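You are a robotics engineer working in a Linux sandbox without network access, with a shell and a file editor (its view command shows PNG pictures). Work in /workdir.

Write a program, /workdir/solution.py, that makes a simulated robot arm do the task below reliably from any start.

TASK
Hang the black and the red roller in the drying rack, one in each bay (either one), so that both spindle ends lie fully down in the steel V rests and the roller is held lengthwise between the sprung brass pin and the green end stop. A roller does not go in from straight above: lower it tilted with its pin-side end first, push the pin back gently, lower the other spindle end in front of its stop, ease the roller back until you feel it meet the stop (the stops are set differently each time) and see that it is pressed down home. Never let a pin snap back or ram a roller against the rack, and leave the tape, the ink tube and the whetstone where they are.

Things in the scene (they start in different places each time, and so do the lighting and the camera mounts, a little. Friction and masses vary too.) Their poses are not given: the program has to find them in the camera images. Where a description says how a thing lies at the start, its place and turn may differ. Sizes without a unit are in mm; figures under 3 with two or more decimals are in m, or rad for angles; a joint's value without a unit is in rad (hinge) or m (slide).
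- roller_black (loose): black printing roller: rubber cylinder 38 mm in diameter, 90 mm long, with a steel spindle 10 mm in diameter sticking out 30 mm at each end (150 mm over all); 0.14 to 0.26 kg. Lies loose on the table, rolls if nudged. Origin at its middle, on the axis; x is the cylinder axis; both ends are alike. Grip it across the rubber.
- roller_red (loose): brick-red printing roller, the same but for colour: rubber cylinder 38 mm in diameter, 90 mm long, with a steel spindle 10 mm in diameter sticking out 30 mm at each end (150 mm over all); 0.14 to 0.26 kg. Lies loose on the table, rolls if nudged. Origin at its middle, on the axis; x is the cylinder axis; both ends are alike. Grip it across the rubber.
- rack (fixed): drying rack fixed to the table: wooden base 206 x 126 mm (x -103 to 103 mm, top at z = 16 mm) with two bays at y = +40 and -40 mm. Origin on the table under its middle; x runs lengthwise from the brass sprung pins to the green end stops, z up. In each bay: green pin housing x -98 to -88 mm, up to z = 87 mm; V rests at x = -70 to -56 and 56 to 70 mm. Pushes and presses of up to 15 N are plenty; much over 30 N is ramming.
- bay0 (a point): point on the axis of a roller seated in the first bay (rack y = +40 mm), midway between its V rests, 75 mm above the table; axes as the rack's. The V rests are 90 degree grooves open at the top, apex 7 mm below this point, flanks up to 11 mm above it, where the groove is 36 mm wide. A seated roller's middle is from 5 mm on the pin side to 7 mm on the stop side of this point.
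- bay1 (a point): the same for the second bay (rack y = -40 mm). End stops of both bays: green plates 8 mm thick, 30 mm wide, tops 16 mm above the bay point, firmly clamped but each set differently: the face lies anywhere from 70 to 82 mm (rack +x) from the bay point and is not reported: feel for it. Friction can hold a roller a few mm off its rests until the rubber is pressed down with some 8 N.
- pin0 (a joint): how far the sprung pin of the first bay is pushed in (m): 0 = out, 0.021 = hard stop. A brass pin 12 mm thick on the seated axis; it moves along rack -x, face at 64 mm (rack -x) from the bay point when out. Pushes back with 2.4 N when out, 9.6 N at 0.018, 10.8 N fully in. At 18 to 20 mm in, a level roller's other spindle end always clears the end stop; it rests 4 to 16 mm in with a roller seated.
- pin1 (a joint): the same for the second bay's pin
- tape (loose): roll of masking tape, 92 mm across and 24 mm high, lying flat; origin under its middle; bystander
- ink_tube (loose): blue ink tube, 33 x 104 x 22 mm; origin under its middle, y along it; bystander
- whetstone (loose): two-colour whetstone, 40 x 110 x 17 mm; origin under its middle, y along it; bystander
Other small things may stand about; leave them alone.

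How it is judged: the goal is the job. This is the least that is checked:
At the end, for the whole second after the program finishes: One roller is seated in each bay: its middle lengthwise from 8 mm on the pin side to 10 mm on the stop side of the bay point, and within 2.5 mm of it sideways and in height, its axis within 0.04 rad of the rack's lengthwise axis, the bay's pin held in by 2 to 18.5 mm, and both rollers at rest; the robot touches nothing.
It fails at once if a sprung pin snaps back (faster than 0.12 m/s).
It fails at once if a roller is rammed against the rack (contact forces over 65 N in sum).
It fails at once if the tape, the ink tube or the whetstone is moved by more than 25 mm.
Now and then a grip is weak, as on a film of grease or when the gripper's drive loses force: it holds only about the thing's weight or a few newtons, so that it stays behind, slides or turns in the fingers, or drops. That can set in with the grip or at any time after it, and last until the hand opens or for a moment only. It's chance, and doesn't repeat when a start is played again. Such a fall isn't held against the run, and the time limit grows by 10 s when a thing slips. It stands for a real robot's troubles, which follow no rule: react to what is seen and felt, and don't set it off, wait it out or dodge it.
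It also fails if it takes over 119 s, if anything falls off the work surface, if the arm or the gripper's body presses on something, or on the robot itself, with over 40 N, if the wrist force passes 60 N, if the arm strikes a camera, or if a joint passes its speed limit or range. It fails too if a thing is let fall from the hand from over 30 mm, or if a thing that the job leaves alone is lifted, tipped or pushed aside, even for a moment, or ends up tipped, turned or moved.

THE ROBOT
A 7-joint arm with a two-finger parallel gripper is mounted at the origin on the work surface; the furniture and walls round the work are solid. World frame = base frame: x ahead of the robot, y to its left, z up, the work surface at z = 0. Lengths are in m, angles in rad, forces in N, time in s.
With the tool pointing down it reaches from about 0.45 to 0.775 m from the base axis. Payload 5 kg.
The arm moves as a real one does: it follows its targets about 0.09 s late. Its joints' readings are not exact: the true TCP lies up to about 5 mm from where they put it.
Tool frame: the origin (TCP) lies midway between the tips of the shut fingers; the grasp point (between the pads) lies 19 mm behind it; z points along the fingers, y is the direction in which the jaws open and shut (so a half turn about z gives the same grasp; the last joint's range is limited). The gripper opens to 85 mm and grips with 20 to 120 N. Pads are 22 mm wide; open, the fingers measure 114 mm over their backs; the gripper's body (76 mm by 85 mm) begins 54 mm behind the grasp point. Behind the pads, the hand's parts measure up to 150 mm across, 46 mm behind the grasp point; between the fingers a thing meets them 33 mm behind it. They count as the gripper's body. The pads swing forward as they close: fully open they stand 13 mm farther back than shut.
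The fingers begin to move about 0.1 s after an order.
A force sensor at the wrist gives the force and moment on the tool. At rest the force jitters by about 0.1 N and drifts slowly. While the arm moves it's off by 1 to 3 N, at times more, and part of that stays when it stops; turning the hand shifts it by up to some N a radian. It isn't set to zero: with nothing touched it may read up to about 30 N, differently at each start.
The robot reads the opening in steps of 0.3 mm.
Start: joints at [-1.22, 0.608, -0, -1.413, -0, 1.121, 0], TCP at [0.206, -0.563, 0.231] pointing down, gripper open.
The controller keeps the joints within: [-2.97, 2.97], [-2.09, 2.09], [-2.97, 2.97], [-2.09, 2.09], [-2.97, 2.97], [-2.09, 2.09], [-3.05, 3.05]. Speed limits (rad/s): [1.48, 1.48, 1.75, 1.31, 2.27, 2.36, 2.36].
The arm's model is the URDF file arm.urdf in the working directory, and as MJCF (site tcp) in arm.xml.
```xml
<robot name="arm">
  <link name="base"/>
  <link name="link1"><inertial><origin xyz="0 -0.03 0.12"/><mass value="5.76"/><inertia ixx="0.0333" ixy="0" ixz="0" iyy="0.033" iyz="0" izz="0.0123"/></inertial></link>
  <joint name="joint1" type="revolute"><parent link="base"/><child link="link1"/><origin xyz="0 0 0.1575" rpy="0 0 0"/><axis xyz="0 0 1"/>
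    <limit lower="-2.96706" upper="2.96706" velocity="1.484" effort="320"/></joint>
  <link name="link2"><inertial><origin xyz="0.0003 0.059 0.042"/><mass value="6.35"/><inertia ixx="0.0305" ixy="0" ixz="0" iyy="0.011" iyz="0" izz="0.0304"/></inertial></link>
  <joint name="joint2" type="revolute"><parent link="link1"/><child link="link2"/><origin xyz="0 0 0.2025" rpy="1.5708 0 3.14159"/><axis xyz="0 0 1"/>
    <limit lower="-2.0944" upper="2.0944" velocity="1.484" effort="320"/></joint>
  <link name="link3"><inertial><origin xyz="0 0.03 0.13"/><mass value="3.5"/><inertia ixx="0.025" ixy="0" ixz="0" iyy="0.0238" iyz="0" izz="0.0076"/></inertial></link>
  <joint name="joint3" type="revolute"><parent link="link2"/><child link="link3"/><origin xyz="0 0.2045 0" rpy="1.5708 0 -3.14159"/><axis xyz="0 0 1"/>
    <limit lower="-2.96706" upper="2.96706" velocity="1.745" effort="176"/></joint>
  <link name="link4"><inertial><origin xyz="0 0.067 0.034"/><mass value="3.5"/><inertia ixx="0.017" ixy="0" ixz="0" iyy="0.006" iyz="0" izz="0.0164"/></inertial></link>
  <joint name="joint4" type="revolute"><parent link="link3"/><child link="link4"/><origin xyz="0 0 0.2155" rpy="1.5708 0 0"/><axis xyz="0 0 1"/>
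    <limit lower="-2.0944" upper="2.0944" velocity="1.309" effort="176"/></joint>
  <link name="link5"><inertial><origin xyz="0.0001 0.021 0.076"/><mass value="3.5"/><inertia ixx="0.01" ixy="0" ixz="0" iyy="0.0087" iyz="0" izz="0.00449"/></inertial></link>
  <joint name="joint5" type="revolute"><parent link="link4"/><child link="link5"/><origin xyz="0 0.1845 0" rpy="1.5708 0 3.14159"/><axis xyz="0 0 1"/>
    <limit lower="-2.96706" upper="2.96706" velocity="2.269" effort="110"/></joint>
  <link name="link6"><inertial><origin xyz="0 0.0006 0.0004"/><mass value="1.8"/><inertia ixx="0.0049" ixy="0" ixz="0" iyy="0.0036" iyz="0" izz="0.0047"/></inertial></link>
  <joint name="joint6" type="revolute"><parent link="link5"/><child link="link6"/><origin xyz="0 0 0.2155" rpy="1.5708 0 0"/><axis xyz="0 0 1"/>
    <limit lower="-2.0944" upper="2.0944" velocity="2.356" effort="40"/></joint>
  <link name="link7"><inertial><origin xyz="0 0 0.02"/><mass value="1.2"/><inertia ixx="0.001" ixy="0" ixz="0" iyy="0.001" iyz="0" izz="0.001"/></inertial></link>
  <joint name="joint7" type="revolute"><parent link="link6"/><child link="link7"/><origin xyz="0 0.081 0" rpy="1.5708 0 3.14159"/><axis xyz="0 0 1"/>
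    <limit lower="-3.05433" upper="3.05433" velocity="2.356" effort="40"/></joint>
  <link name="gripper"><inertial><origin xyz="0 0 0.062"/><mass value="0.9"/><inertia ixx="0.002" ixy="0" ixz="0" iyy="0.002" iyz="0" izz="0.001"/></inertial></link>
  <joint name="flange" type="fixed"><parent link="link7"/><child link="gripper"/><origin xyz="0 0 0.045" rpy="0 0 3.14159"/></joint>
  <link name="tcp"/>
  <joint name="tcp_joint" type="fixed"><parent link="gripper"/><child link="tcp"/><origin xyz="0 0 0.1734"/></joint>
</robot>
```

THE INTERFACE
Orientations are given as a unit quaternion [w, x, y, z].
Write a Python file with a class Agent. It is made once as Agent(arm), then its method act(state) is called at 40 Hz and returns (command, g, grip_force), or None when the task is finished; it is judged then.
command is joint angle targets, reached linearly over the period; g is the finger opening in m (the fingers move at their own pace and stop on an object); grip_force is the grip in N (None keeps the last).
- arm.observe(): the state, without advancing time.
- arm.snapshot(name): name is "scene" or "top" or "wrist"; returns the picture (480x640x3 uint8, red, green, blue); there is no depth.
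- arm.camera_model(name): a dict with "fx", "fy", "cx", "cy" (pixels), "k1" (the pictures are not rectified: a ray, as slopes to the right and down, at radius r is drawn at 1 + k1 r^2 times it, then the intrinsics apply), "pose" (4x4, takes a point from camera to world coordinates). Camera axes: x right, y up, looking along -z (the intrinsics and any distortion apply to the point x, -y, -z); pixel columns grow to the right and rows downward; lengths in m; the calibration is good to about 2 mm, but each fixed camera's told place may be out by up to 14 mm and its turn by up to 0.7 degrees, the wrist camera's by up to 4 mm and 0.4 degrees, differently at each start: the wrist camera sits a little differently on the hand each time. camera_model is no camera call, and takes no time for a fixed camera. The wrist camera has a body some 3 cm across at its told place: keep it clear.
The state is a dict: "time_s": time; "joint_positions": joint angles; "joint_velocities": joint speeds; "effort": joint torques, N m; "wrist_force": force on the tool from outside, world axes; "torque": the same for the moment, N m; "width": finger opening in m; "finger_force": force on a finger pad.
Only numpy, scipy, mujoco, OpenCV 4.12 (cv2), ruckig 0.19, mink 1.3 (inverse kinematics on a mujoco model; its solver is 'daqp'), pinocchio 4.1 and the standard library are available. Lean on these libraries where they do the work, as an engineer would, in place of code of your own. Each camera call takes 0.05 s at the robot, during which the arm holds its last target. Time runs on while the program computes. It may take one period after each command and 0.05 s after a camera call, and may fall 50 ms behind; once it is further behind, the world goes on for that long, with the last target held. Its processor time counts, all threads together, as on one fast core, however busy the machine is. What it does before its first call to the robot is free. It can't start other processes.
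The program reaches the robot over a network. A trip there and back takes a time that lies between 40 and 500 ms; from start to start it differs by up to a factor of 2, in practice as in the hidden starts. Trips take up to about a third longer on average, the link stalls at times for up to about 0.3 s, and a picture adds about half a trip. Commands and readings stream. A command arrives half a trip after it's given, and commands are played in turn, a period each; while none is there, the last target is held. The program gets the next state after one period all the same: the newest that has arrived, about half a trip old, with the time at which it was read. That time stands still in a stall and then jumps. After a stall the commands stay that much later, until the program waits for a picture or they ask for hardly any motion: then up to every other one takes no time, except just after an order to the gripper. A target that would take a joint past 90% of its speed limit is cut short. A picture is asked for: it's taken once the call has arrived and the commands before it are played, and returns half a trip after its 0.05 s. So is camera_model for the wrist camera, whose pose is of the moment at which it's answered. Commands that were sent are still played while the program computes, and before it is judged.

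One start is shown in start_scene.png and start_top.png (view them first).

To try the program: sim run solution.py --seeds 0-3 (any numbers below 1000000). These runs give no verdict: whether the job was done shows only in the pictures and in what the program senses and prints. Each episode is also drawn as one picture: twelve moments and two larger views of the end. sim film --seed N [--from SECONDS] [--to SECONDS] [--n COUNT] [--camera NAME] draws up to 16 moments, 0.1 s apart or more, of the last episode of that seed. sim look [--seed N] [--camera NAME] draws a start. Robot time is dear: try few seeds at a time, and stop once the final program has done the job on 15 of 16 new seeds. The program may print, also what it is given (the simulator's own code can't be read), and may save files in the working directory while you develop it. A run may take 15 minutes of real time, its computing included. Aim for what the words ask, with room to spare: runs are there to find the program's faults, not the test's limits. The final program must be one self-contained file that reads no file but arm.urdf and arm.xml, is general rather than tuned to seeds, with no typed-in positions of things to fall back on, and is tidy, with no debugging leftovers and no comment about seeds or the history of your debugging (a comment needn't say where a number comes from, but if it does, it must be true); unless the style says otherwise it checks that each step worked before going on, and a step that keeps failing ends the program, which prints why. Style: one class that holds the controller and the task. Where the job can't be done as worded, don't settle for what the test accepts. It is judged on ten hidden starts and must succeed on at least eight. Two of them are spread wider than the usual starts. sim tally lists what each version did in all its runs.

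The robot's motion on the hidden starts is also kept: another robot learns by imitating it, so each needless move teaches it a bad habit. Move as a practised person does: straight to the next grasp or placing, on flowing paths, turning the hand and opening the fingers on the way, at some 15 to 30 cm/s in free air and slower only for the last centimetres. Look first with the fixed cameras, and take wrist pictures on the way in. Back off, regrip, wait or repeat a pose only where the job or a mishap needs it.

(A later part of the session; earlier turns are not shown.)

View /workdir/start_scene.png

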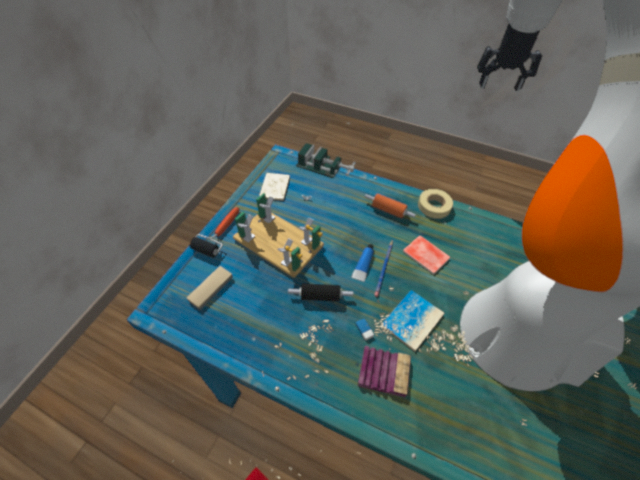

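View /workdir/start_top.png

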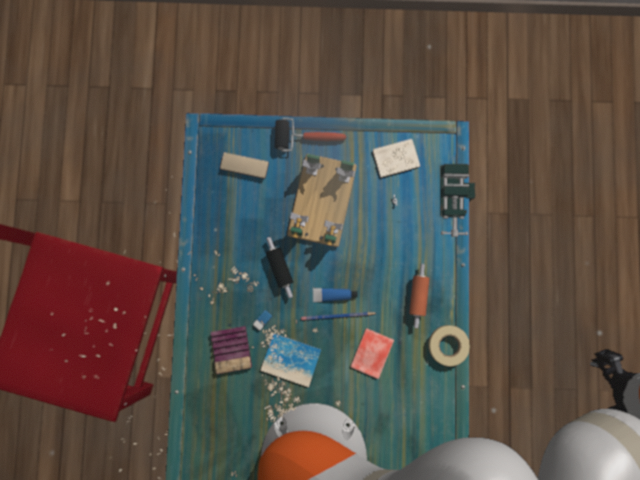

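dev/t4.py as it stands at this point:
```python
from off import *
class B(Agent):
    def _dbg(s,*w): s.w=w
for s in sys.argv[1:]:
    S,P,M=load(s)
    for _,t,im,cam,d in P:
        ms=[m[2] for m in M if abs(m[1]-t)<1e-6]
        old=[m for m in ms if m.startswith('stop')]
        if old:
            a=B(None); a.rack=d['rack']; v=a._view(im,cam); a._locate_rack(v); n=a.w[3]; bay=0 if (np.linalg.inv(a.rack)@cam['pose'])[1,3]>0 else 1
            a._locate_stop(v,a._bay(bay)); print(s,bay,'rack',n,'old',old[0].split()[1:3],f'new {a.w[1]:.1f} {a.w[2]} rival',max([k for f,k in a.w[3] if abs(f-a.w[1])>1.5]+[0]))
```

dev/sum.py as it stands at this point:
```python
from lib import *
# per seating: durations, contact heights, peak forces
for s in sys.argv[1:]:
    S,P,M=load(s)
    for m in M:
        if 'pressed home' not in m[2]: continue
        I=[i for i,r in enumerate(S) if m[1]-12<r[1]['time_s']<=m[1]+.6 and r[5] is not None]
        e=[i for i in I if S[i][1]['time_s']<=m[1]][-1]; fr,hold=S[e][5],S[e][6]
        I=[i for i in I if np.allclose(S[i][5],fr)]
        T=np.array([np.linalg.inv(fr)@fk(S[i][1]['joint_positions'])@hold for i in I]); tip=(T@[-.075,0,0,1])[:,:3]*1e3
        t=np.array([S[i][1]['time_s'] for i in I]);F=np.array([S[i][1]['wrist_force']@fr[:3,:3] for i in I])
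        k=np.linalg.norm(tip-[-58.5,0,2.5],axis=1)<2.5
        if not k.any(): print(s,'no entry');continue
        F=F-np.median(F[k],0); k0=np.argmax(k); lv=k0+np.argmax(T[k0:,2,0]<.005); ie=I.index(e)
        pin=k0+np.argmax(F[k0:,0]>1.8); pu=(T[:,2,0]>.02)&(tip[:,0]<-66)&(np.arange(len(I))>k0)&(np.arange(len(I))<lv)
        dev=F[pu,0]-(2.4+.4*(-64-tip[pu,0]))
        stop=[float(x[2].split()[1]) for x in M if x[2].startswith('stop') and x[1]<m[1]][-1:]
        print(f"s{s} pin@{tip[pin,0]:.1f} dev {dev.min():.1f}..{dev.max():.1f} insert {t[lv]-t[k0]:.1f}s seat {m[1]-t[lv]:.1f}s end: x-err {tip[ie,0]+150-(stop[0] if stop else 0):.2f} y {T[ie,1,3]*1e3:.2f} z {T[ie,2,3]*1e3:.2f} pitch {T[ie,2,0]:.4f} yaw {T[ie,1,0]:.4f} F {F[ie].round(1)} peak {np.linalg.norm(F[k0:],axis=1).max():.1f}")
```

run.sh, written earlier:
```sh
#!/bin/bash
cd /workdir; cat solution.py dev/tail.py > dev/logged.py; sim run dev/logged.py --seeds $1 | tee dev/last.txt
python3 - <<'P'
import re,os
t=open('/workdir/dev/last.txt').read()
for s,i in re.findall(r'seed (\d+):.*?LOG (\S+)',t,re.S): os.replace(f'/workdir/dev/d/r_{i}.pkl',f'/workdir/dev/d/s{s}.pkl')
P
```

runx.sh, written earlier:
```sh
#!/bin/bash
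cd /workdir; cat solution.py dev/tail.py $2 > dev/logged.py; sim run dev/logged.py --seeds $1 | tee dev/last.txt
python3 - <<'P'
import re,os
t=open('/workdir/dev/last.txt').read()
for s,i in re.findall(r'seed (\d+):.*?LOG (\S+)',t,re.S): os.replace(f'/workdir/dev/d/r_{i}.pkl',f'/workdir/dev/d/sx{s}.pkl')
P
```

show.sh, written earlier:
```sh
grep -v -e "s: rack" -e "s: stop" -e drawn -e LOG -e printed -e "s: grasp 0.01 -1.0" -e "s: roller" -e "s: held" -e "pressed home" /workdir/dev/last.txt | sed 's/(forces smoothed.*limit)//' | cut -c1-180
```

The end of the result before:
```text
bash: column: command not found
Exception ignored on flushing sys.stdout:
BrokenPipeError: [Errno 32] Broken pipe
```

```bash
cd /workdir; python3 dev/t4.py $(seq 0 21) | paste - -; dev/run.sh 22-29 >/dev/null; bash dev/show.sh | grep -v surplus; python3 dev/sum.py $(seq 22 29)
```

```text
0 1 rack 245 old ['82.0359', '26'] new 81.9 20 rival 5	0 0 rack 315 old ['74.5668', '25'] new 74.3 24 rival 11
1 1 rack 266 old ['76.3978', '19'] new 76.2 22 rival 6	1 0 rack 232 old ['78.8049', '18'] new 78.5 18 rival 0
2 1 rack 254 old ['75.5711', '27'] new 75.3 23 rival 0	2 0 rack 281 old ['81.2984', '27'] new 81.1 23 rival 6
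3 1 rack 269 old ['75.5594', '26'] new 75.4 21 rival 0	3 1 rack 270 old ['75.5423', '27'] new 75.4 21 rival 0
3 0 rack 284 old ['76.9517', '25'] new 76.5 19 rival 11	4 1 rack 269 old ['75.9256', '26'] new 75.7 21 rival 0
4 0 rack 292 old ['75.9793', '19'] new 75.7 21 rival 4	5 1 rack 259 old ['72.5483', '26'] new 72.4 23 rival 0
5 0 rack 269 old ['80.6223', '27'] new 80.4 25 rival 6	6 1 rack 279 old ['71.1401', '21'] new 71.1 22 rival 0
6 0 rack 313 old ['76.1731', '22'] new 76.1 22 rival 6	7 1 rack 249 old ['75.493', '29'] new 75.4 21 rival 0
7 0 rack 304 old ['76.1034', '27'] new 75.8 20 rival 5	8 1 rack 266 old ['74.5319', '22'] new 74.4 23 rival 0
8 0 rack 309 old ['72.144', '32'] new 71.9 29 rival 0	9 1 rack 237 old ['78.7246', '17'] new 78.7 20 rival 8
9 0 rack 244 old ['81.1954', '19'] new 80.9 17 rival 0	10 1 rack 253 old ['73.1923', '26'] new 73.0 24 rival 0
10 0 rack 318 old ['73.855', '27'] new 73.4 23 rival 0	11 1 rack 274 old ['72.5456', '26'] new 72.5 26 rival 0
11 0 rack 308 old ['76.9313', '21'] new 76.9 21 rival 7	12 1 rack 226 old ['77.8434', '28'] new 77.9 27 rival 5
12 0 rack 272 old ['81.2801', '24'] new 81.2 24 rival 6	13 1 rack 298 old ['70.0267', '18'] new 70.0 22 rival 0
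13 0 rack 262 old ['81.9729', '21'] new 81.9 24 rival 6	14 1 rack 275 old ['71.7692', '16'] new 71.8 33 rival 0
14 0 rack 242 old ['75.8854', '7'] new 70.1 12 rival 0	15 1 rack 256 old ['74.115', '16'] new 74.1 19 rival 8
15 0 rack 279 old ['79.2569', '17'] new 79.3 21 rival 5	16 1 rack 254 old ['79.192', '26'] new 79.2 26 rival 5
16 0 rack 271 old ['74.3704', '17'] new 74.4 17 rival 9	17 1 rack 253 old ['74.4833', '23'] new 74.5 22 rival 0
17 0 rack 288 old ['79.7196', '23'] new 79.7 23 rival 4	18 1 rack 291 old ['74.2783', '26'] new 74.3 25 rival 0
18 0 rack 315 old ['71.7845', '30'] new 71.8 30 rival 0	19 1 rack 266 old ['75.2058', '22'] new 75.2 21 rival 0
19 0 rack 315 old ['76.298', '19'] new 76.3 19 rival 8	20 1 rack 257 old ['75.5454', '27'] new 75.6 28 rival 0
20 0 rack 250 old ['77.0498', '19'] new 77.0 21 rival 6	21 1 rack 260 old ['79.1623', '24'] new 79.2 24 rival 5
21 0 rack 305 old ['75.399', '22'] new 75.4 22 rival 7	
seed 22: ran (28.07 s, 0.53 s of it while the program computed)
  peaks : {'wrist_N': 24.59, 'joint_speed': 0.48}
     10.5 s: the push on the pin feels wrong
     11.2 s: refit [([0.0013, -0.0017, -0.0051], 77), ([0.0013, -0.0017, -0.0054], 77), ([0.0013, -0.0017, -0.0049], 77), ([0.0013, -0.0017, -0.0091], 79)]
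     13.6 s: seated [-9.3295  0.1458 13.2778 -0.0253  0.012 ] [ 0.5969  0.0181 -1.4453  0.0509  0.8768] 1.0 9.4049
     15.8 s: grasp 0.01 -0.9801 [0.001, -0.006, 0.007, -0.01, 0.01, -0.018, 0.01]
     19.1 s: check red [ 5.2982 -0.3654  0.7571] [-0.0071 -0.0073] 107 0.486 -0.6859
     25.1 s: seated [-9.0594  0.3754 12.6187 -0.2291  0.0153] [-0.0894 -0.1119 -1.4263 -0.8454  0.4655] 1.0 8.4452
     26.6 s: check black [ 0.2426 -0.3493  0.5328] [ 0.0052 -0.0133] 92 0.6073 -0.1926
     26.6 s: check red [ 5.408  -0.4031  0.0389] [-0.0041 -0.0214] 94 0.0035 -0.4049
     26.6 s: both rollers are seated
seed 23: ran (29.05 s, 0.49 s of it while the program computed)
  peaks : {'wrist_N': 16.28, 'joint_speed': 0.37}
     13.0 s: seated [-8.7036 -0.2309 12.0405 -0.0509 -0.006 ] [ 1.186  -0.0835 -0.9762 -0.1633  0.2065] 1.0 5.1795
     18.6 s: check black [ 5.0198 -1.1422  0.3519] [-0.0075 -0.0142] 112 -0.2565 -1.1673
     26.1 s: seated [-7.6044 -0.0648 15.0502 -0.1622  0.0134] [ 0.1376 -0.2358 -2.2222 -0.7173  1.1296] 1.0 11.528
     27.6 s: check black [ 5.067  -0.5848  0.2508] [-0.0009 -0.0224] 90 0.1988 -0.6044
     27.6 s: check red [-4.5355 -0.9042  1.9155] [ 0.0021 -0.0016] 57 2.0884 -0.3542
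     27.6 s: both rollers are seated
seed 24: ran (30.1 s, 0.47 s of it while the program computed)
  peaks : {'wrist_N': 17.1, 'joint_speed': 0.56}
     12.9 s: seated [-9.3992 -0.1078 12.1888 -0.0653 -0.0126] [ 0.793  -0.1596 -1.1434 -0.1809  0.1102] 1.0 7.1095
     18.9 s: check black [ 3.7437 -0.927   1.0599] [-0.0082 -0.0087] 106 0.4917 -1.3194
     27.1 s: seated [-7.0915  0.1498 12.1994  0.1071 -0.0152] [-0.3435 -0.1005 -2.7482  0.0268 -0.3074] 1.0 8.2762
     28.6 s: check black [ 3.8402 -0.6228  1.338 ] [-0.0002  0.0086] 88 1.2878 -0.7209
     28.6 s: check red [ 3.9214 -0.2543  0.638 ] [ 0.0052 -0.0149] 90 0.6838 -0.0644
     28.6 s: both rollers are seated
seed 25: ran (28.54 s, 0.45 s of it while the program computed)
  peaks : {'wrist_N': 17.02, 'joint_speed': 0.55}
     12.7 s: seated [-8.3099  0.4625 12.2564 -0.1062 -0.0079] [ 0.5324 -0.0637 -2.0495 -0.6301  0.4192] 1.0 7.0769
     18.7 s: check black [ 2.3582 -0.6347  0.6953] [-0.0013 -0.0068] 100 0.3056 -0.8905
     25.5 s: seated [-7.6594 -0.0456 12.5959 -0.1592 -0.0032] [-0.8531  0.0113 -2.9369 -3.2644  0.2847] 1.0 8.4194
     27.1 s: check black [ 2.548  -0.6608  0.1639] [ 0.0039 -0.0347] 102 0.1141 -0.6712
     27.1 s: check red [ 2.7888 -0.0537 -0.211 ] [ 0.0039 -0.0192] 90 -0.1872 -0.111
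     27.1 s: both rollers are seated
seed 26: stopped at 10.77 s: the force at the wrist passed 60 N (10.77 s, 0.19 s of it while the program computed)
  peaks : {'wrist_N': 60.95, 'joint_speed': 0.46}
      6.9 s: the red roller did not stay put in the fingers
seed 27: ran (28.09 s, 0.66 s of it while the program computed)
  peaks : {'wrist_N': 23.12, 'joint_speed': 0.41}
     11.3 s: the push on the pin feels wrong
     12.0 s: refit [([0.0002, 0.0001, -0.0128], 74), ([0.0002, 0.0001, -0.0131], 74), ([0.0002, 0.0001, -0.0125], 74)]
     13.5 s: seated [-11.1125   1.6766  24.0518   0.0494   0.0225] [-0.1292  0.3908 -0.3453  0.147   0.5382] 1.07 14.7729
     19.3 s: check black [-3.4942 -2.2341 -3.3281] [-0.0054 -0.0051] 88 -3.9987 -0.2792
     25.0 s: seated [-12.818    0.1412  12.1891  -0.1977  -0.0015] [-0.6577 -0.1143 -1.365  -0.9811 -0.2173] 1.0 6.293
     26.6 s: check black [-3.5412 -0.3797 -3.3844] [-0.0025 -0.023 ] 86 -3.4052 -0.0534
     26.6 s: check red [ 2.4706 -0.9234  0.8696] [ 0.0067 -0.0135] 87 1.0806 -0.6641
     26.6 s: both rollers are seated
seed 28: ran (29.97 s, 0.51 s of it while the program computed)
  peaks : {'wrist_N': 17.5, 'joint_speed': 0.69}
     13.2 s: seated [-8.4343  0.4497 14.0324 -0.126   0.0185] [ 0.0912 -0.2289 -1.3832 -0.7627  1.1962] 1.0 10.2421
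     19.3 s: check black [ 0.7867 -1.3757  1.1152] [-0.0075 -0.007 ] 95 0.3077 -1.744
     26.8 s: seated [-7.4115 -0.5015 12.2549 -0.1061 -0.0173] [-0.6533 -0.1612 -3.0105 -1.9343  0.3165] 1.0 7.3667
     28.5 s: check black [ 1.0961 -1.071   1.6328] [-0.0017 -0.009 ] 91 1.5458 -1.1931
     28.5 s: check red [ 4.1792 -0.6348  0.8192] [-0.0003 -0.0124] 87 0.9635 -0.3815
     28.5 s: both rollers are seated
seed 29: ran (29.67 s, 0.53 s of it while the program computed)
  peaks : {'wrist_N': 16.03, 'joint_speed': 0.44}
     14.9 s: seated [-7.9463  0.272  12.1397 -0.1335 -0.0113] [ 0.5056 -0.0497 -1.9175 -0.9276 -0.0382] 1.0 8.4836
     20.6 s: check black [ 2.4323 -0.4776  0.499 ] [-0.0076 -0.0102] 106 0.2019 -0.6606
     26.6 s: seated [-8.7193  0.3918 12.2703 -0.1545 -0.0265] [ 0.0653 -0.0207 -2.1903 -0.881  -0.3766] 1.0 6.8645
     28.2 s: check black [ 2.6339 -0.3177  0.1257] [-0.0001 -0.0106] 88 0.0971 -0.3276
     28.2 s: check red [ 6.9162 -0.3303  0.3214] [ 0.0027 -0.0157] 89 0.3985 -0.2316
     28.2 s: both rollers are seated
8 run
s22 pin@-62.8 dev -0.4..1.8 insert 2.3s seat 3.3s end: x-err 0.30 y -0.04 z 0.21 pitch -0.0002 yaw 0.0007 F [-4.7  0.1 13.7] peak 27.1
s22 pin@-64.1 dev -1.4..0.6 insert 2.8s seat 1.6s end: x-err -0.25 y -0.07 z 0.26 pitch 0.0008 yaw 0.0004 F [-2.1  0.5 13.1] peak 17.7
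s23 pin@-63.8 dev -0.8..1.3 insert 2.4s seat 2.4s end: x-err 0.70 y -0.07 z 0.55 pitch -0.0003 yaw 0.0002 F [-4.9 -0.2 14.8] peak 17.5
s23 pin@-64.3 dev -1.0..1.1 insert 3.0s seat 2.9s end: x-err -0.24 y -0.11 z -0.39 pitch 0.0016 yaw 0.0010 F [ 0.9 -0.1 15.7] peak 19.2
s24 pin@-63.0 dev -1.1..0.9 insert 2.6s seat 1.9s end: x-err 0.47 y -0.15 z 0.58 pitch -0.0001 yaw 0.0002 F [-4.2 -0.  12.7] peak 17.7
s24 pin@-64.1 dev -1.1..0.6 insert 2.7s seat 4.0s end: x-err -0.57 y -0.09 z -1.11 pitch 0.0004 yaw -0.0003 F [-1.5  0.1 12.6] peak 15.2
s25 pin@-63.5 dev -0.8..1.0 insert 2.6s seat 2.3s end: x-err 0.29 y -0.07 z -0.34 pitch 0.0005 yaw 0.0004 F [-2.7  0.4 13.2] peak 18.3
s25 pin@-64.6 dev -1.4..0.5 insert 2.6s seat 2.6s end: x-err -1.06 y 0.05 z -1.22 pitch 0.0032 yaw 0.0003 F [-1.8 -0.2 13.2] peak 17.3
s27 pin@-62.8 dev -0.8..0.6 insert 2.7s seat 2.4s end: x-err 0.00 y 0.39 z 1.53 pitch 0.0009 yaw 0.0006 F [-2.8  2.  24.3] peak 25.5
s27 pin@-64.3 dev -0.9..1.5 insert 2.6s seat 1.4s end: x-err -1.22 y -0.08 z 0.25 pitch -0.0005 yaw -0.0001 F [-6.7  0.5 12.7] peak 15.3
s28 pin@-63.6 dev -1.3..0.6 insert 2.7s seat 2.0s end: x-err -0.03 y -0.10 z 0.34 pitch 0.0010 yaw 0.0013 F [-1.7  0.1 14.5] peak 19.5
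s28 pin@-64.2 dev -1.2..0.3 insert 2.5s seat 3.4s end: x-err -0.87 y -0.04 z -1.25 pitch 0.0021 yaw 0.0004 F [-1.8 -0.9 12.9] peak 17.9
s29 pin@-63.4 dev -1.0..1.4 insert 2.5s seat 2.9s end: x-err 0.27 y -0.04 z -0.28 pitch 0.0009 yaw 0.0000 F [-2.6 -0.1 12.5] peak 16.1
s29 pin@-65.0 dev -1.3..1.1 insert 2.4s seat 2.0s end: x-err -0.30 y 0.06 z -0.47 pitch 0.0004 yaw -0.0002 F [-4.6  0.4 12.8] peak 18.3
```

```bash
cd /workdir && cat -n solution.py | sed -n 1,420p
```

```bash
cd /workdir && cat -n solution.py | sed -n 420,900p
```

```bash
cd /workdir && grep -A14 "seed 26" dev/last.txt; cat dev/tail.py dev/run.sh dev/runx.sh dev/show.sh dev/lib.py dev/exp.py dev/sum.py dev/ov.py
```

```text
     1	"""Hang the black and the red roller in the drying rack.
     2	
     3	The top camera gives the rough layout. A wrist picture on the way in fixes each roller, and a
     4	second one shows the held roller and the rack together, so that the errors of the arm and of the
     5	camera mount cancel. The pin, the end stop and the V rests are then felt with the wrist sensor.
     6	
     7	Poses are 4x4 matrices. A roller's frame has x along its axis and z up. The steps of the task are
     8	generators that yield once per control period.
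     9	"""
    10	import collections
    11	import itertools
    12	
    13	import cv2
    14	import mink
    15	import mujoco
    16	import numpy as np
    17	import ruckig
    18	from scipy.optimize import least_squares
    19	from scipy.spatial.transform import Rotation
    20	
    21	MM = 1e-3
    22	DT = 0.025
    23	TIME_LIMIT = 119.0
    24	TRIES = 6                           # per roller
    25	
    26	# Rollers and rack; x and z of the bay's parts are measured from the bay point.
    27	ROLLER_RADIUS = 19 * MM
    28	HALF_LENGTH = 75 * MM
    29	BAY_Y = (40 * MM, -40 * MM)
    30	BAY_Z = 75 * MM
    31	REST_X = 63 * MM
    32	PIN_FACE = -64 * MM
    33	PIN_PRELOAD, PIN_RATE = 2.4, 400.0  # N, N/m
    34	STOP_RANGE = (70 * MM, 82 * MM)
    35	STOP_TOP = 16 * MM
    36	WORK_AREA = ((0.5, 0.0), 0.48)      # centre and half side of the square searched in the top picture
    37	
    38	# Hand and motion.
    39	FAST = 0.25                         # m/s in free air
    40	TURN_ARM = 0.21                     # a turn of 1 rad is timed like a move of this length
    41	TRAVEL_Z = 0.13                     # TCP height at which hand and roller clear the rack
    42	INNER_REACH = 0.42                  # nearer the base the hand cannot point straight down
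    43	WRIST_LENGTH = 0.3                  # from the wrist's centre to the TCP
    44	GRIP_DEPTH = 14 * MM                # roller axis behind the TCP
    45	OPENING = 58 * MM
    46	FIRM_GRIP, LIGHT_GRIP = 70.0, 20.0
    47	SENSOR_DEPTH = 0.21                 # the wrist moment is taken this far behind the TCP
    48	
    49	# Hanging a roller.
    50	TILT = 0.22
    51	ENTRY = np.array([-58.5, 0.0, 2.5]) * MM    # spindle tip just in front of the pin
    52	HOVER = 1.2 * MM                    # height of the level roller above its seat
    53	STOP_GAP = 4.5 * MM                 # room left between the spindle and the stop while lowering
    54	DEEPEST_PUSH = 19.7 * MM            # as commanded; the arm gives about 1 mm under the spring
    55	PRESS = (12.0, 18.0)                # N, least and most that counts as pressed home
    56	STIFFNESS = np.array([15e3, 9e3, 17e3, 200.0, 100.0])  # held roller on the rack: x, y, z, pitch, yaw
    57	
    58	
    59	class Agent:
    60	    def __init__(self, arm):
    61	        cv2.setNumThreads(1)
    62	        self.arm = arm
    63	        model = mujoco.MjModel.from_xml_path("arm.xml")
    64	        self.target = mink.Configuration(model)
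    65	        self.actual = mink.Configuration(model)
    66	        # Position outweighs orientation: close to the base the hand leans rather than fall short.
    67	        self.reach = mink.FrameTask("tcp", "site", position_cost=1.0, orientation_cost=0.05)
    68	        self.elbow_up = mink.PostureTask(model, cost=[0, 0, 0.01, 0, 0, 0, 0])
    69	        self.elbow_up.set_target(np.zeros(7))
    70	        self.limits = [mink.ConfigurationLimit(model, min_distance_from_limits=0.015)]
    71	        self.rack_parts = self._rack_parts()
    72	
    73	        self.state = None
    74	        self.goal = None                            # commanded tool pose
    75	        self.parked = None                          # start pose, clear of the top camera's view
    76	        self.free_force = self.free_torque = None   # wrist readings with nothing touched
    77	        self.opening, self.grip = 0.085, FIRM_GRIP
    78	        self.sent = collections.deque(maxlen=48)    # latest joint targets, newest first
    79	        self.lag = 20                               # periods from a target to its reading
    80	
    81	        self.wrist = self.mount = None              # wrist camera model, and its pose on the tool
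    82	        self.rack = None
    83	        self.rack_seen = False                      # whether the wrist camera has fixed the rack
    84	        self.top_error = np.zeros(3)                # wrist camera's places less the top camera's
    85	        self.rollers = {}                           # last known poses
    86	        self.spots = {}                             # tool poses of the first grasps
    87	        self.ruled_out = collections.defaultdict(list)  # places where the wrist camera found no roller
    88	        self.bays = {}
    89	        self.hung = set()
    90	        self.hold = None                            # held roller's pose in the tool frame
    91	        self.task = self._task()
    92	
    93	    def act(self, state):
    94	        self.state = state
    95	        try:
    96	            next(self.task)
    97	        except StopIteration:
    98	            return None
    99	        except RuntimeError as error:
   100	            self._say(f"giving up: {error}")
   101	            return None
   102	        self.sent.appendleft(self.target.q.copy())
   103	        if np.linalg.norm(state["joint_velocities"]) > 0.05:
   104	            self.lag = 1 + int(np.linalg.norm(np.array(self.sent) - state["joint_positions"], axis=1).argmin())
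   105	        return self.sent[0], self.opening, self.grip
   106	
   107	    def _say(self, text):
   108	        print(f"{self.state['time_s']:5.1f} s: {text}")
   109	
   110	    # ------------------------------------------------------------------ the task
   111	
   112	    def _task(self):
   113	        self.target.update(self.state["joint_positions"])
   114	        self.goal = self.parked = self._tcp()
   115	        self._survey()
   116	        order = sorted(self.rollers, key=lambda colour: self._distance(self.rollers[colour], self.goal))
   117	        left_first = sorted(order, key=lambda colour: -self._relative(self.rack, self.rollers[colour])[1, 3])
   118	        self.bays = {colour: bay for bay, colour in enumerate(left_first)}
   119	        tries = collections.Counter()
   120	        while len(self.hung) < len(order):
   121	            colour = next(colour for colour in order if colour not in self.hung)
   122	            if tries[colour] == TRIES or self.state["time_s"] > TIME_LIMIT - 8:
   123	                raise RuntimeError(f"the {colour} roller is not hung after {tries[colour]} tries")
   124	            yield from self._hang(colour, disturbed=tries[colour] > 0)
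   125	            tries[colour] += 1
   126	            if len(self.hung) == len(order):
   127	                yield from self._inspect()
   128	        self._say("both rollers are seated")
   129	
   130	    def _survey(self):
   131	        """Find the rack and both rollers with the top camera."""
   132	        view = self._top_view()
   133	        self.wrist = self.arm.camera_model("wrist")
   134	        self.mount = self._relative(self._tcp(), self.wrist["pose"])
   135	        guess, score = self._search_rack(view)
   136	        if score < 0.8:
   137	            raise RuntimeError("the top camera does not show the rack")
   138	        self.rack, _ = self._fit(view, self.rack_parts[:1], guess, [.02, .02, 0, .2, 0, 0], (5, 3))
   139	        for colour in ("black", "red"):
   140	            self.rollers[colour], score = self._search_roller(view, colour, *WORK_AREA, ROLLER_RADIUS)
   141	            if score < 0.8:
   142	                raise RuntimeError(f"the top camera does not show the {colour} roller")
   143	
   144	    def _hang(self, colour, disturbed):
   145	        """One try at a roller, from wherever it lies. It ends with an open, empty hand."""
   146	        roller = yield from self._find(colour, disturbed)
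   147	        if roller is None:
   148	            self._say(f"the {colour} roller is not where it was expected")
   149	            yield from self._look_from_top(colour)
   150	            return
   151	        bay = self._bay_under(roller)
   152	        if bay is not None and bay != self.bays[colour]:
   153	            self.bays = {name: 1 - index for name, index in self.bays.items()}
   154	        if not (yield from self._grasp(colour)):
   155	            self._say(f"the fingers missed the {colour} roller")
   156	            done = False
   157	        elif bay is not None and self._behind_stop(self._bay(bay), roller):
   158	            done = yield from self._seat(self._bay(bay))
   159	        else:
   160	            if bay is not None:
   161	                yield from self._back_out(self._bay(bay))
   162	            done = yield from self._carry_and_insert(colour)
   163	        if done:
   164	            self.hung.add(colour)
   165	            self._say(f"the {colour} roller is pressed home in bay {self.bays[colour]}")
   166	        yield from self._release()
   167	
   168	    def _find(self, colour, disturbed):
   169	        """Come in above the roller and fix its pose with the wrist camera; None if it is not there."""
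   170	        expected = self._facing(self.rollers[colour])
   171	        look = self._pose([*expected[:2, 3], TRAVEL_Z + (0.04 if disturbed else 0)], self._yaw(expected), roll=np.pi)
   172	        self.opening = OPENING
   173	        yield from self._travel(look @ self._pose([-0.015, 0, 0]))
   174	        while self.state["time_s"] < TIME_LIMIT:
   175	            roller = self._locate_roller((yield from self._wrist_view()), colour, disturbed)
   176	            if roller is None:
   177	                break
   178	            moved = (roller - self.rollers[colour])[:2, 3]
   179	            if not self.top_error.any():
   180	                self.top_error[:2] = moved
   181	                for pose in (self.rack, *self.rollers.values()):
   182	                    pose[:3, 3] += self.top_error
   183	            self.rollers[colour] = roller
   184	            if not disturbed or np.linalg.norm(moved) < 2.5 * MM:       # else it may still be rolling
   185	                return roller
   186	        return None
   187	
   188	    def _look_from_top(self, colour):
   189	        """Swing the arm out of the top camera's way and search the rest of the table for a roller."""
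   190	        self.ruled_out[colour].append(self.rollers[colour][:3, 3] - self.top_error)
   191	        yield from self._travel(self.parked)
   192	        view = self._top_view()
   193	        for place in self.ruled_out[colour]:
   194	            cv2.circle(view[colour], self._project(view, place).astype(int).tolist(), 12, 0, -1)
   195	        self.rollers[colour], _ = self._search_roller(view, colour, *WORK_AREA, ROLLER_RADIUS)
   196	        self.rollers[colour][:3, 3] += self.top_error
   197	
   198	    def _grasp(self, colour):
   199	        """Come down on the rubber, leaning away from the rack if that is close, and close the fingers."""
   200	        roller, obstacles = self._facing(self.rollers[colour]), self._obstacles()
   201	        # Tilting draws the wrist inward. For a bay near the base, part of the tilt is put into the grip.
   202	        spare = np.linalg.norm(self._bay(self.bays[colour])[:2, 3]) - 0.02 - INNER_REACH
   203	        slant = np.clip(TILT - spare / WRIST_LENGTH, 0, TILT)
   204	        options = []
   205	        for lean in (0, 0.1, -0.1, 0.2, -0.2, 0.3, -0.3):
   206	            depth = GRIP_DEPTH - 18 * MM * abs(lean) - 5 * MM * slant   # keeps the pads' corners off the table
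   207	            tool = roller @ self._pose(pitch=slant, roll=np.pi + lean) @ self._pose([0, 0, depth])
   208	            options.append((min(self._clearance(tool, obstacles), 10 * MM), tool))
   209	        room, tool = max(options, key=lambda option: option[0])
   210	        self._dbg("grasp", room, tool[2, 2], [round(float(o[0]), 3) for o in options])
   211	        if room < -3 * MM:
   212	            raise RuntimeError(f"the {colour} roller lies where the fingers cannot reach it")
   213	        strayed = self._distance(self.spots.setdefault(colour, tool), tool) > 20 * MM
   214	        above = tool @ self._pose([0, 0, max(min(tool[2, 3] - TRAVEL_Z + 0.015, -0.06), -0.11)])
   215	        if strayed:                                 # it may lie against anything: feel the way in
   216	            yield from self._move((above, FAST, 0.02), (tool @ self._pose([0, 0, -0.035]), FAST, 0))
   217	            if (yield from self._move((tool, 0.03, 0), until=self._touch(12))):
   218	                yield from self._move((above, FAST, 0))
   219	                return False
   220	        else:
   221	            yield from self._move((above, FAST, 0.025), (tool, 0.2, 0))
   222	        held = self._relative(self.target.get_transform_frame_to_world("tcp", "site").as_matrix(), roller)
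   223	        self.hold = self._pose([0, 0, held[2, 3]], pitch=-np.arcsin(held[2, 0]), roll=np.pi)
   224	        return (yield from self._close())
   225	
   226	    def _close(self):
   227	        """Close the fingers, noting the free hand's readings on the way; True if they hold the rubber."""
   228	        self.opening, self.grip = 0.0, FIRM_GRIP
   229	        for _ in range(round(1.5 / DT)):
   230	            if self.state["width"] > OPENING - 4 * MM:
   231	                self.free_force, self.free_torque = self.state["wrist_force"], self.state["torque"]
   232	            yield
   233	            if self.state["finger_force"] > FIRM_GRIP / 2:
   234	                break
   235	        return self._holding()
   236	
   237	    def _release(self):
   238	        self.opening = OPENING
   239	        yield from self._wait(0.2)
   240	
   241	    def _holding(self):
   242	        return 33 * MM < self.state["width"] < 41 * MM
   243	
   244	    def _empty(self):
   245	        return self.state["width"] < 5 * MM
   246	
   247	    def _track(self, colour):
   248	        """Note where the roller is for as long as it is held; True once it is not."""
   249	        if self._holding():
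   250	            self.rollers[colour] = self._tcp() @ self.hold
   251	        return not self._holding()
   252	
   253	    def _touch(self, force):
   254	        """A test for a rise of the upward force on the hand over its present reading."""
   255	        now = self.state["wrist_force"][2]
   256	        return lambda: self.state["wrist_force"][2] > now + force
   257	
   258	    def _carry_and_insert(self, colour):
   259	        """Take the held roller to its bay and hang it. After a mishap it is laid back on the table."""
   260	        bay = self.bays[colour]
   261	        # Short of the bay and outside it, the wrist camera sees the rack beside the held roller.
   262	        short = 0.03 - 0.12 * abs(self.hold[2, 0])
   263	        look = self._bay(bay) @ self._pose([-short, np.copysign(0.06, BAY_Y[bay]), 0.085]) @ np.linalg.inv(self.hold)
   264	        yield from self._travel(look, until=lambda: self._track(colour))
   265	        if self._holding():
   266	            view = yield from self._wrist_view()
   267	            if self._locate_held(view, colour):
   268	                if not self._locate_rack(view):
   269	                    yield from self._move((self._pose([0, 0, 0.06]) @ look, FAST, 0))
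   270	                    view = yield from self._wrist_view()
   271	                    if not self._locate_rack(view):
   272	                        raise RuntimeError("the wrist camera does not show the rack")
   273	                self.free_torque = self.state["torque"]
   274	                self._check_hung(view)
   275	                frame = self.rollers[colour] = self._bay(bay)
   276	                if (yield from self._insert(colour, frame, self._locate_stop(view, frame))):
   277	                    return (yield from self._seat(frame))
   278	        self._say(f"the {colour} roller did not stay put in the fingers")
   279	        yield from self._lay_down(colour)
   280	        return False
   281	
   282	    def _lay_down(self, colour):
   283	        """Bring a badly held roller back to its first place, where a light grip lets it settle flat."""
   284	        spot = self._pose([0, 0, 1 * MM]) @ self.spots[colour]
   285	        if not self._empty():
   286	            yield from self._travel(spot @ self._pose([0, 0, -TRAVEL_Z]), (spot @ self._pose([0, 0, -0.075]), FAST, 0),
   287	                                    until=lambda: self._track(colour) and self._empty())
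   288	        if not self._empty():
   289	            self.grip = LIGHT_GRIP
   290	            yield from self._move((spot @ self._pose([0, 0, -0.015]), 0.08, 0.003), (spot, 0.02, 0), until=self._touch(12))
   291	            yield from self._wait(0.2)
   292	            self._track(colour)
   293	
   294	    def _insert(self, colour, frame, stop):
   295	        """Push the pin back with the tilted roller, lower the far end and come up close to the stop.
   296	
   297	        The load has to follow the pin's spring all the way. If it does not, the roller has slipped
   298	        or caught: a picture then tells whether to carry on or to back it out.
   299	        """
   300	        unloaded, odd = [], collections.deque(maxlen=3)
   301	
   302	        def amiss():
   303	            tip, force = self._tip_and_force(frame)
   304	            if np.linalg.norm(tip - ENTRY) < 2.5 * MM and first:
   305	                unloaded.append([self.state["wrist_force"], self.state["torque"]])
   306	                self.free_force = np.median(unloaded, axis=0)[0]
   307	            if not unloaded or tip[0] > PIN_FACE - 3 * MM:
   308	                return not self._holding()
   309	            if self._behind_stop(frame, self._tcp() @ self.hold):
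   310	                odd.append(not -7 < force[0] - self._spring(tip) < 7 or np.hypot(*force[1:]) > 18)
   311	            else:
   312	                # The wrist moment is far quieter than the force, and shows a slip of a few millimetres.
   313	                moment = (self.state["torque"] - np.median(unloaded, axis=0)[1]) @ frame[:3, 1]
   314	                surplus = -moment / (SENSOR_DEPTH - GRIP_DEPTH) - self._spring(tip)
   315	                self._dbg2(surplus)
   316	                odd.append(not -0.6 < surplus < 7 or np.hypot(*force[1:]) > 12)
   317	            return sum(odd) == odd.maxlen
   318	
   319	        def near_stop():
   320	            return self._tip_at(frame, [stop - 2 * HALF_LENGTH - 0.4 * MM, 0, HOVER], 0), 0.015, 0
   321	
   322	        self.frame = frame
   323	        deepest = max(stop - STOP_GAP - 2 * HALF_LENGTH, PIN_FACE - DEEPEST_PUSH)
   324	        gripped = self.hold
   325	        yield from self._move((self._tip_at(frame, ENTRY + [0.003, 0, 0.035], TILT), FAST, 0.015),
   326	                              (self._tip_at(frame, ENTRY, TILT), 0.08, 0))
   327	        for first in (True, False):
   328	            odd.clear()
   329	            if not (yield from self._move((self._tip_at(frame, [deepest + 0.7 * MM, 0, ENTRY[2]], TILT), 0.022, 0),
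   330	                                          (self._tip_at(frame, [deepest, 0, HOVER], 0), 0.04, 1 * MM),
   331	                                          near_stop(), until=amiss)):
   332	                return True
   333	            self._say("the push on the pin feels wrong")
   334	            yield from self._move((self._tcp(), 0.06, 0))   # takes back what was sent since that reading
   335	            if self._empty():
   336	                return False
   337	            if not self._relocate_held((yield from self._wrist_view()), colour):
   338	                self.grip = LIGHT_GRIP
   339	                break
   340	            if self._behind_stop(frame, self.goal @ self.hold):
   341	                yield from self._move(near_stop())
   342	                return True
   343	            slip = self._relative(gripped, self.hold)
   344	            if np.linalg.norm(slip[:3, 3]) > 6 * MM or abs(slip[2, 0]) > 0.03:
   345	                break
   346	            self.hold[:3, :3] = gripped[:3, :3]
   347	        yield from self._back_out(frame)
   348	        return False
   349	
   350	    def _back_out(self, frame):
   351	        """Tilt the far end clear of the stop and draw the roller off the pin, slowly enough for it to follow."""
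   352	        tip = self._tips(frame, self.goal @ self.hold)[0]
   353	        if tip[0] < ENTRY[0]:
   354	            height = max(tip[2], ENTRY[2])
   355	            yield from self._move((self._tip_at(frame, [tip[0], tip[1], height], TILT), 0.05, 0),
   356	                                  (self._tip_at(frame, [ENTRY[0], tip[1], height], TILT), 0.02, 0))
   357	
   358	    def _seat(self, frame):
   359	        """Feel for the stop and press the roller home; if the fingers slide, grip afresh and repeat."""
   360	        start = self.goal
   361	        if (yield from self._feel_home(frame)):
   362	            return True
   363	        self._say("the roller gives way in the fingers, gripping afresh")
   364	        yield from self._release()
   365	        yield from self._move((start, 0.03, 0))
   366	        yield from self._wait(self.lag * DT)
   367	        return (yield from self._close()) and (yield from self._feel_home(frame))
   368	
   369	    def _feel_home(self, frame):
   370	        """Ease the level roller back until it meets the stop, then press until both rests bear on it.
   371	
   372	        While pressing, the roller yields sideways into the grooves and in pitch onto both rests.
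   373	        All speeds are scaled to the delay of the readings, which bounds the overshoot of the forces.
   374	        """
   375	        start = self._relative(frame, self.goal @ self.hold)
   376	        offset = np.zeros(5)                        # x, y, z, pitch, yaw
   377	        delay = max(self.lag, 12)
   378	
   379	        def tool():
   380	            roller = self._pose(start[:3, 3] + offset[:3], offset[4], offset[3]) @ self._pose(-start[:3, 3]) @ start
   381	            return frame @ roller @ np.linalg.inv(self.hold)
   382	
   383	        def on_stop():
   384	            """The share of the pin's push that no longer reaches the hand."""
   385	            tip, force = self._tip_and_force(frame)
   386	            return self._spring(tip) - force[0]
   387	
   388	        recent = collections.deque([0.0], maxlen=3)
   389	        while min(recent) < 4.0:
   390	            if start[0, 3] + offset[0] + HALF_LENGTH > STOP_RANGE[1] + 4 * MM:
   391	                return False
   392	            read_at = self.state["time_s"]
   393	            yield from self._step(tool())
   394	            if self.state["time_s"] > read_at:      # hold still while the link stalls
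   395	                recent.append(on_stop())
   396	                offset[0] += min(6.0 + offset[0] * 2e3, 15.0) / STIFFNESS[0] / delay
   397	
   398	        force0, torque0 = self.state["wrist_force"], self.state["torque"]
   399	        lever = self.goal[:3, :3] @ ([0, 0, -SENSOR_DEPTH] - self.hold[:3, 3]) @ frame[:3, :3]
   400	
   401	        def load():
   402	            """Forces along x, y, z and moments in pitch and yaw about the roller's middle."""
   403	            moment = (self.state["torque"] - self.free_torque) @ frame[:3, :3]
   404	            sideways = moment[0] / lever[2]
   405	            added = (self.state["torque"] - torque0) @ frame[:3, :3] + np.cross(
   406	                lever, (self.state["wrist_force"] - force0) @ frame[:3, :3])
   407	            return [-on_stop(), sideways, self._tip_and_force(frame)[1][2], added[1], moment[2] + lever[0] * sideways]
   408	
   409	        recent.clear()
   410	        descent = []                                # (height, press) so far
   411	        slack = 1.0                                 # widens the tolerances if the load is slow to even out
   412	        for _ in range(round(10 / DT)):
   413	            read_at = self.state["time_s"]
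   414	            yield from self._step(tool())
   415	            if self.state["time_s"] == read_at:
   416	                continue
   417	            recent.append(load())
   418	            along, sideways, press, pitch, yaw = now = np.mean(recent, axis=0)
   419	            height = self._relative(frame, self._tcp() @ self.hold)[2, 3]
   420	            descent.append((height, press))
```

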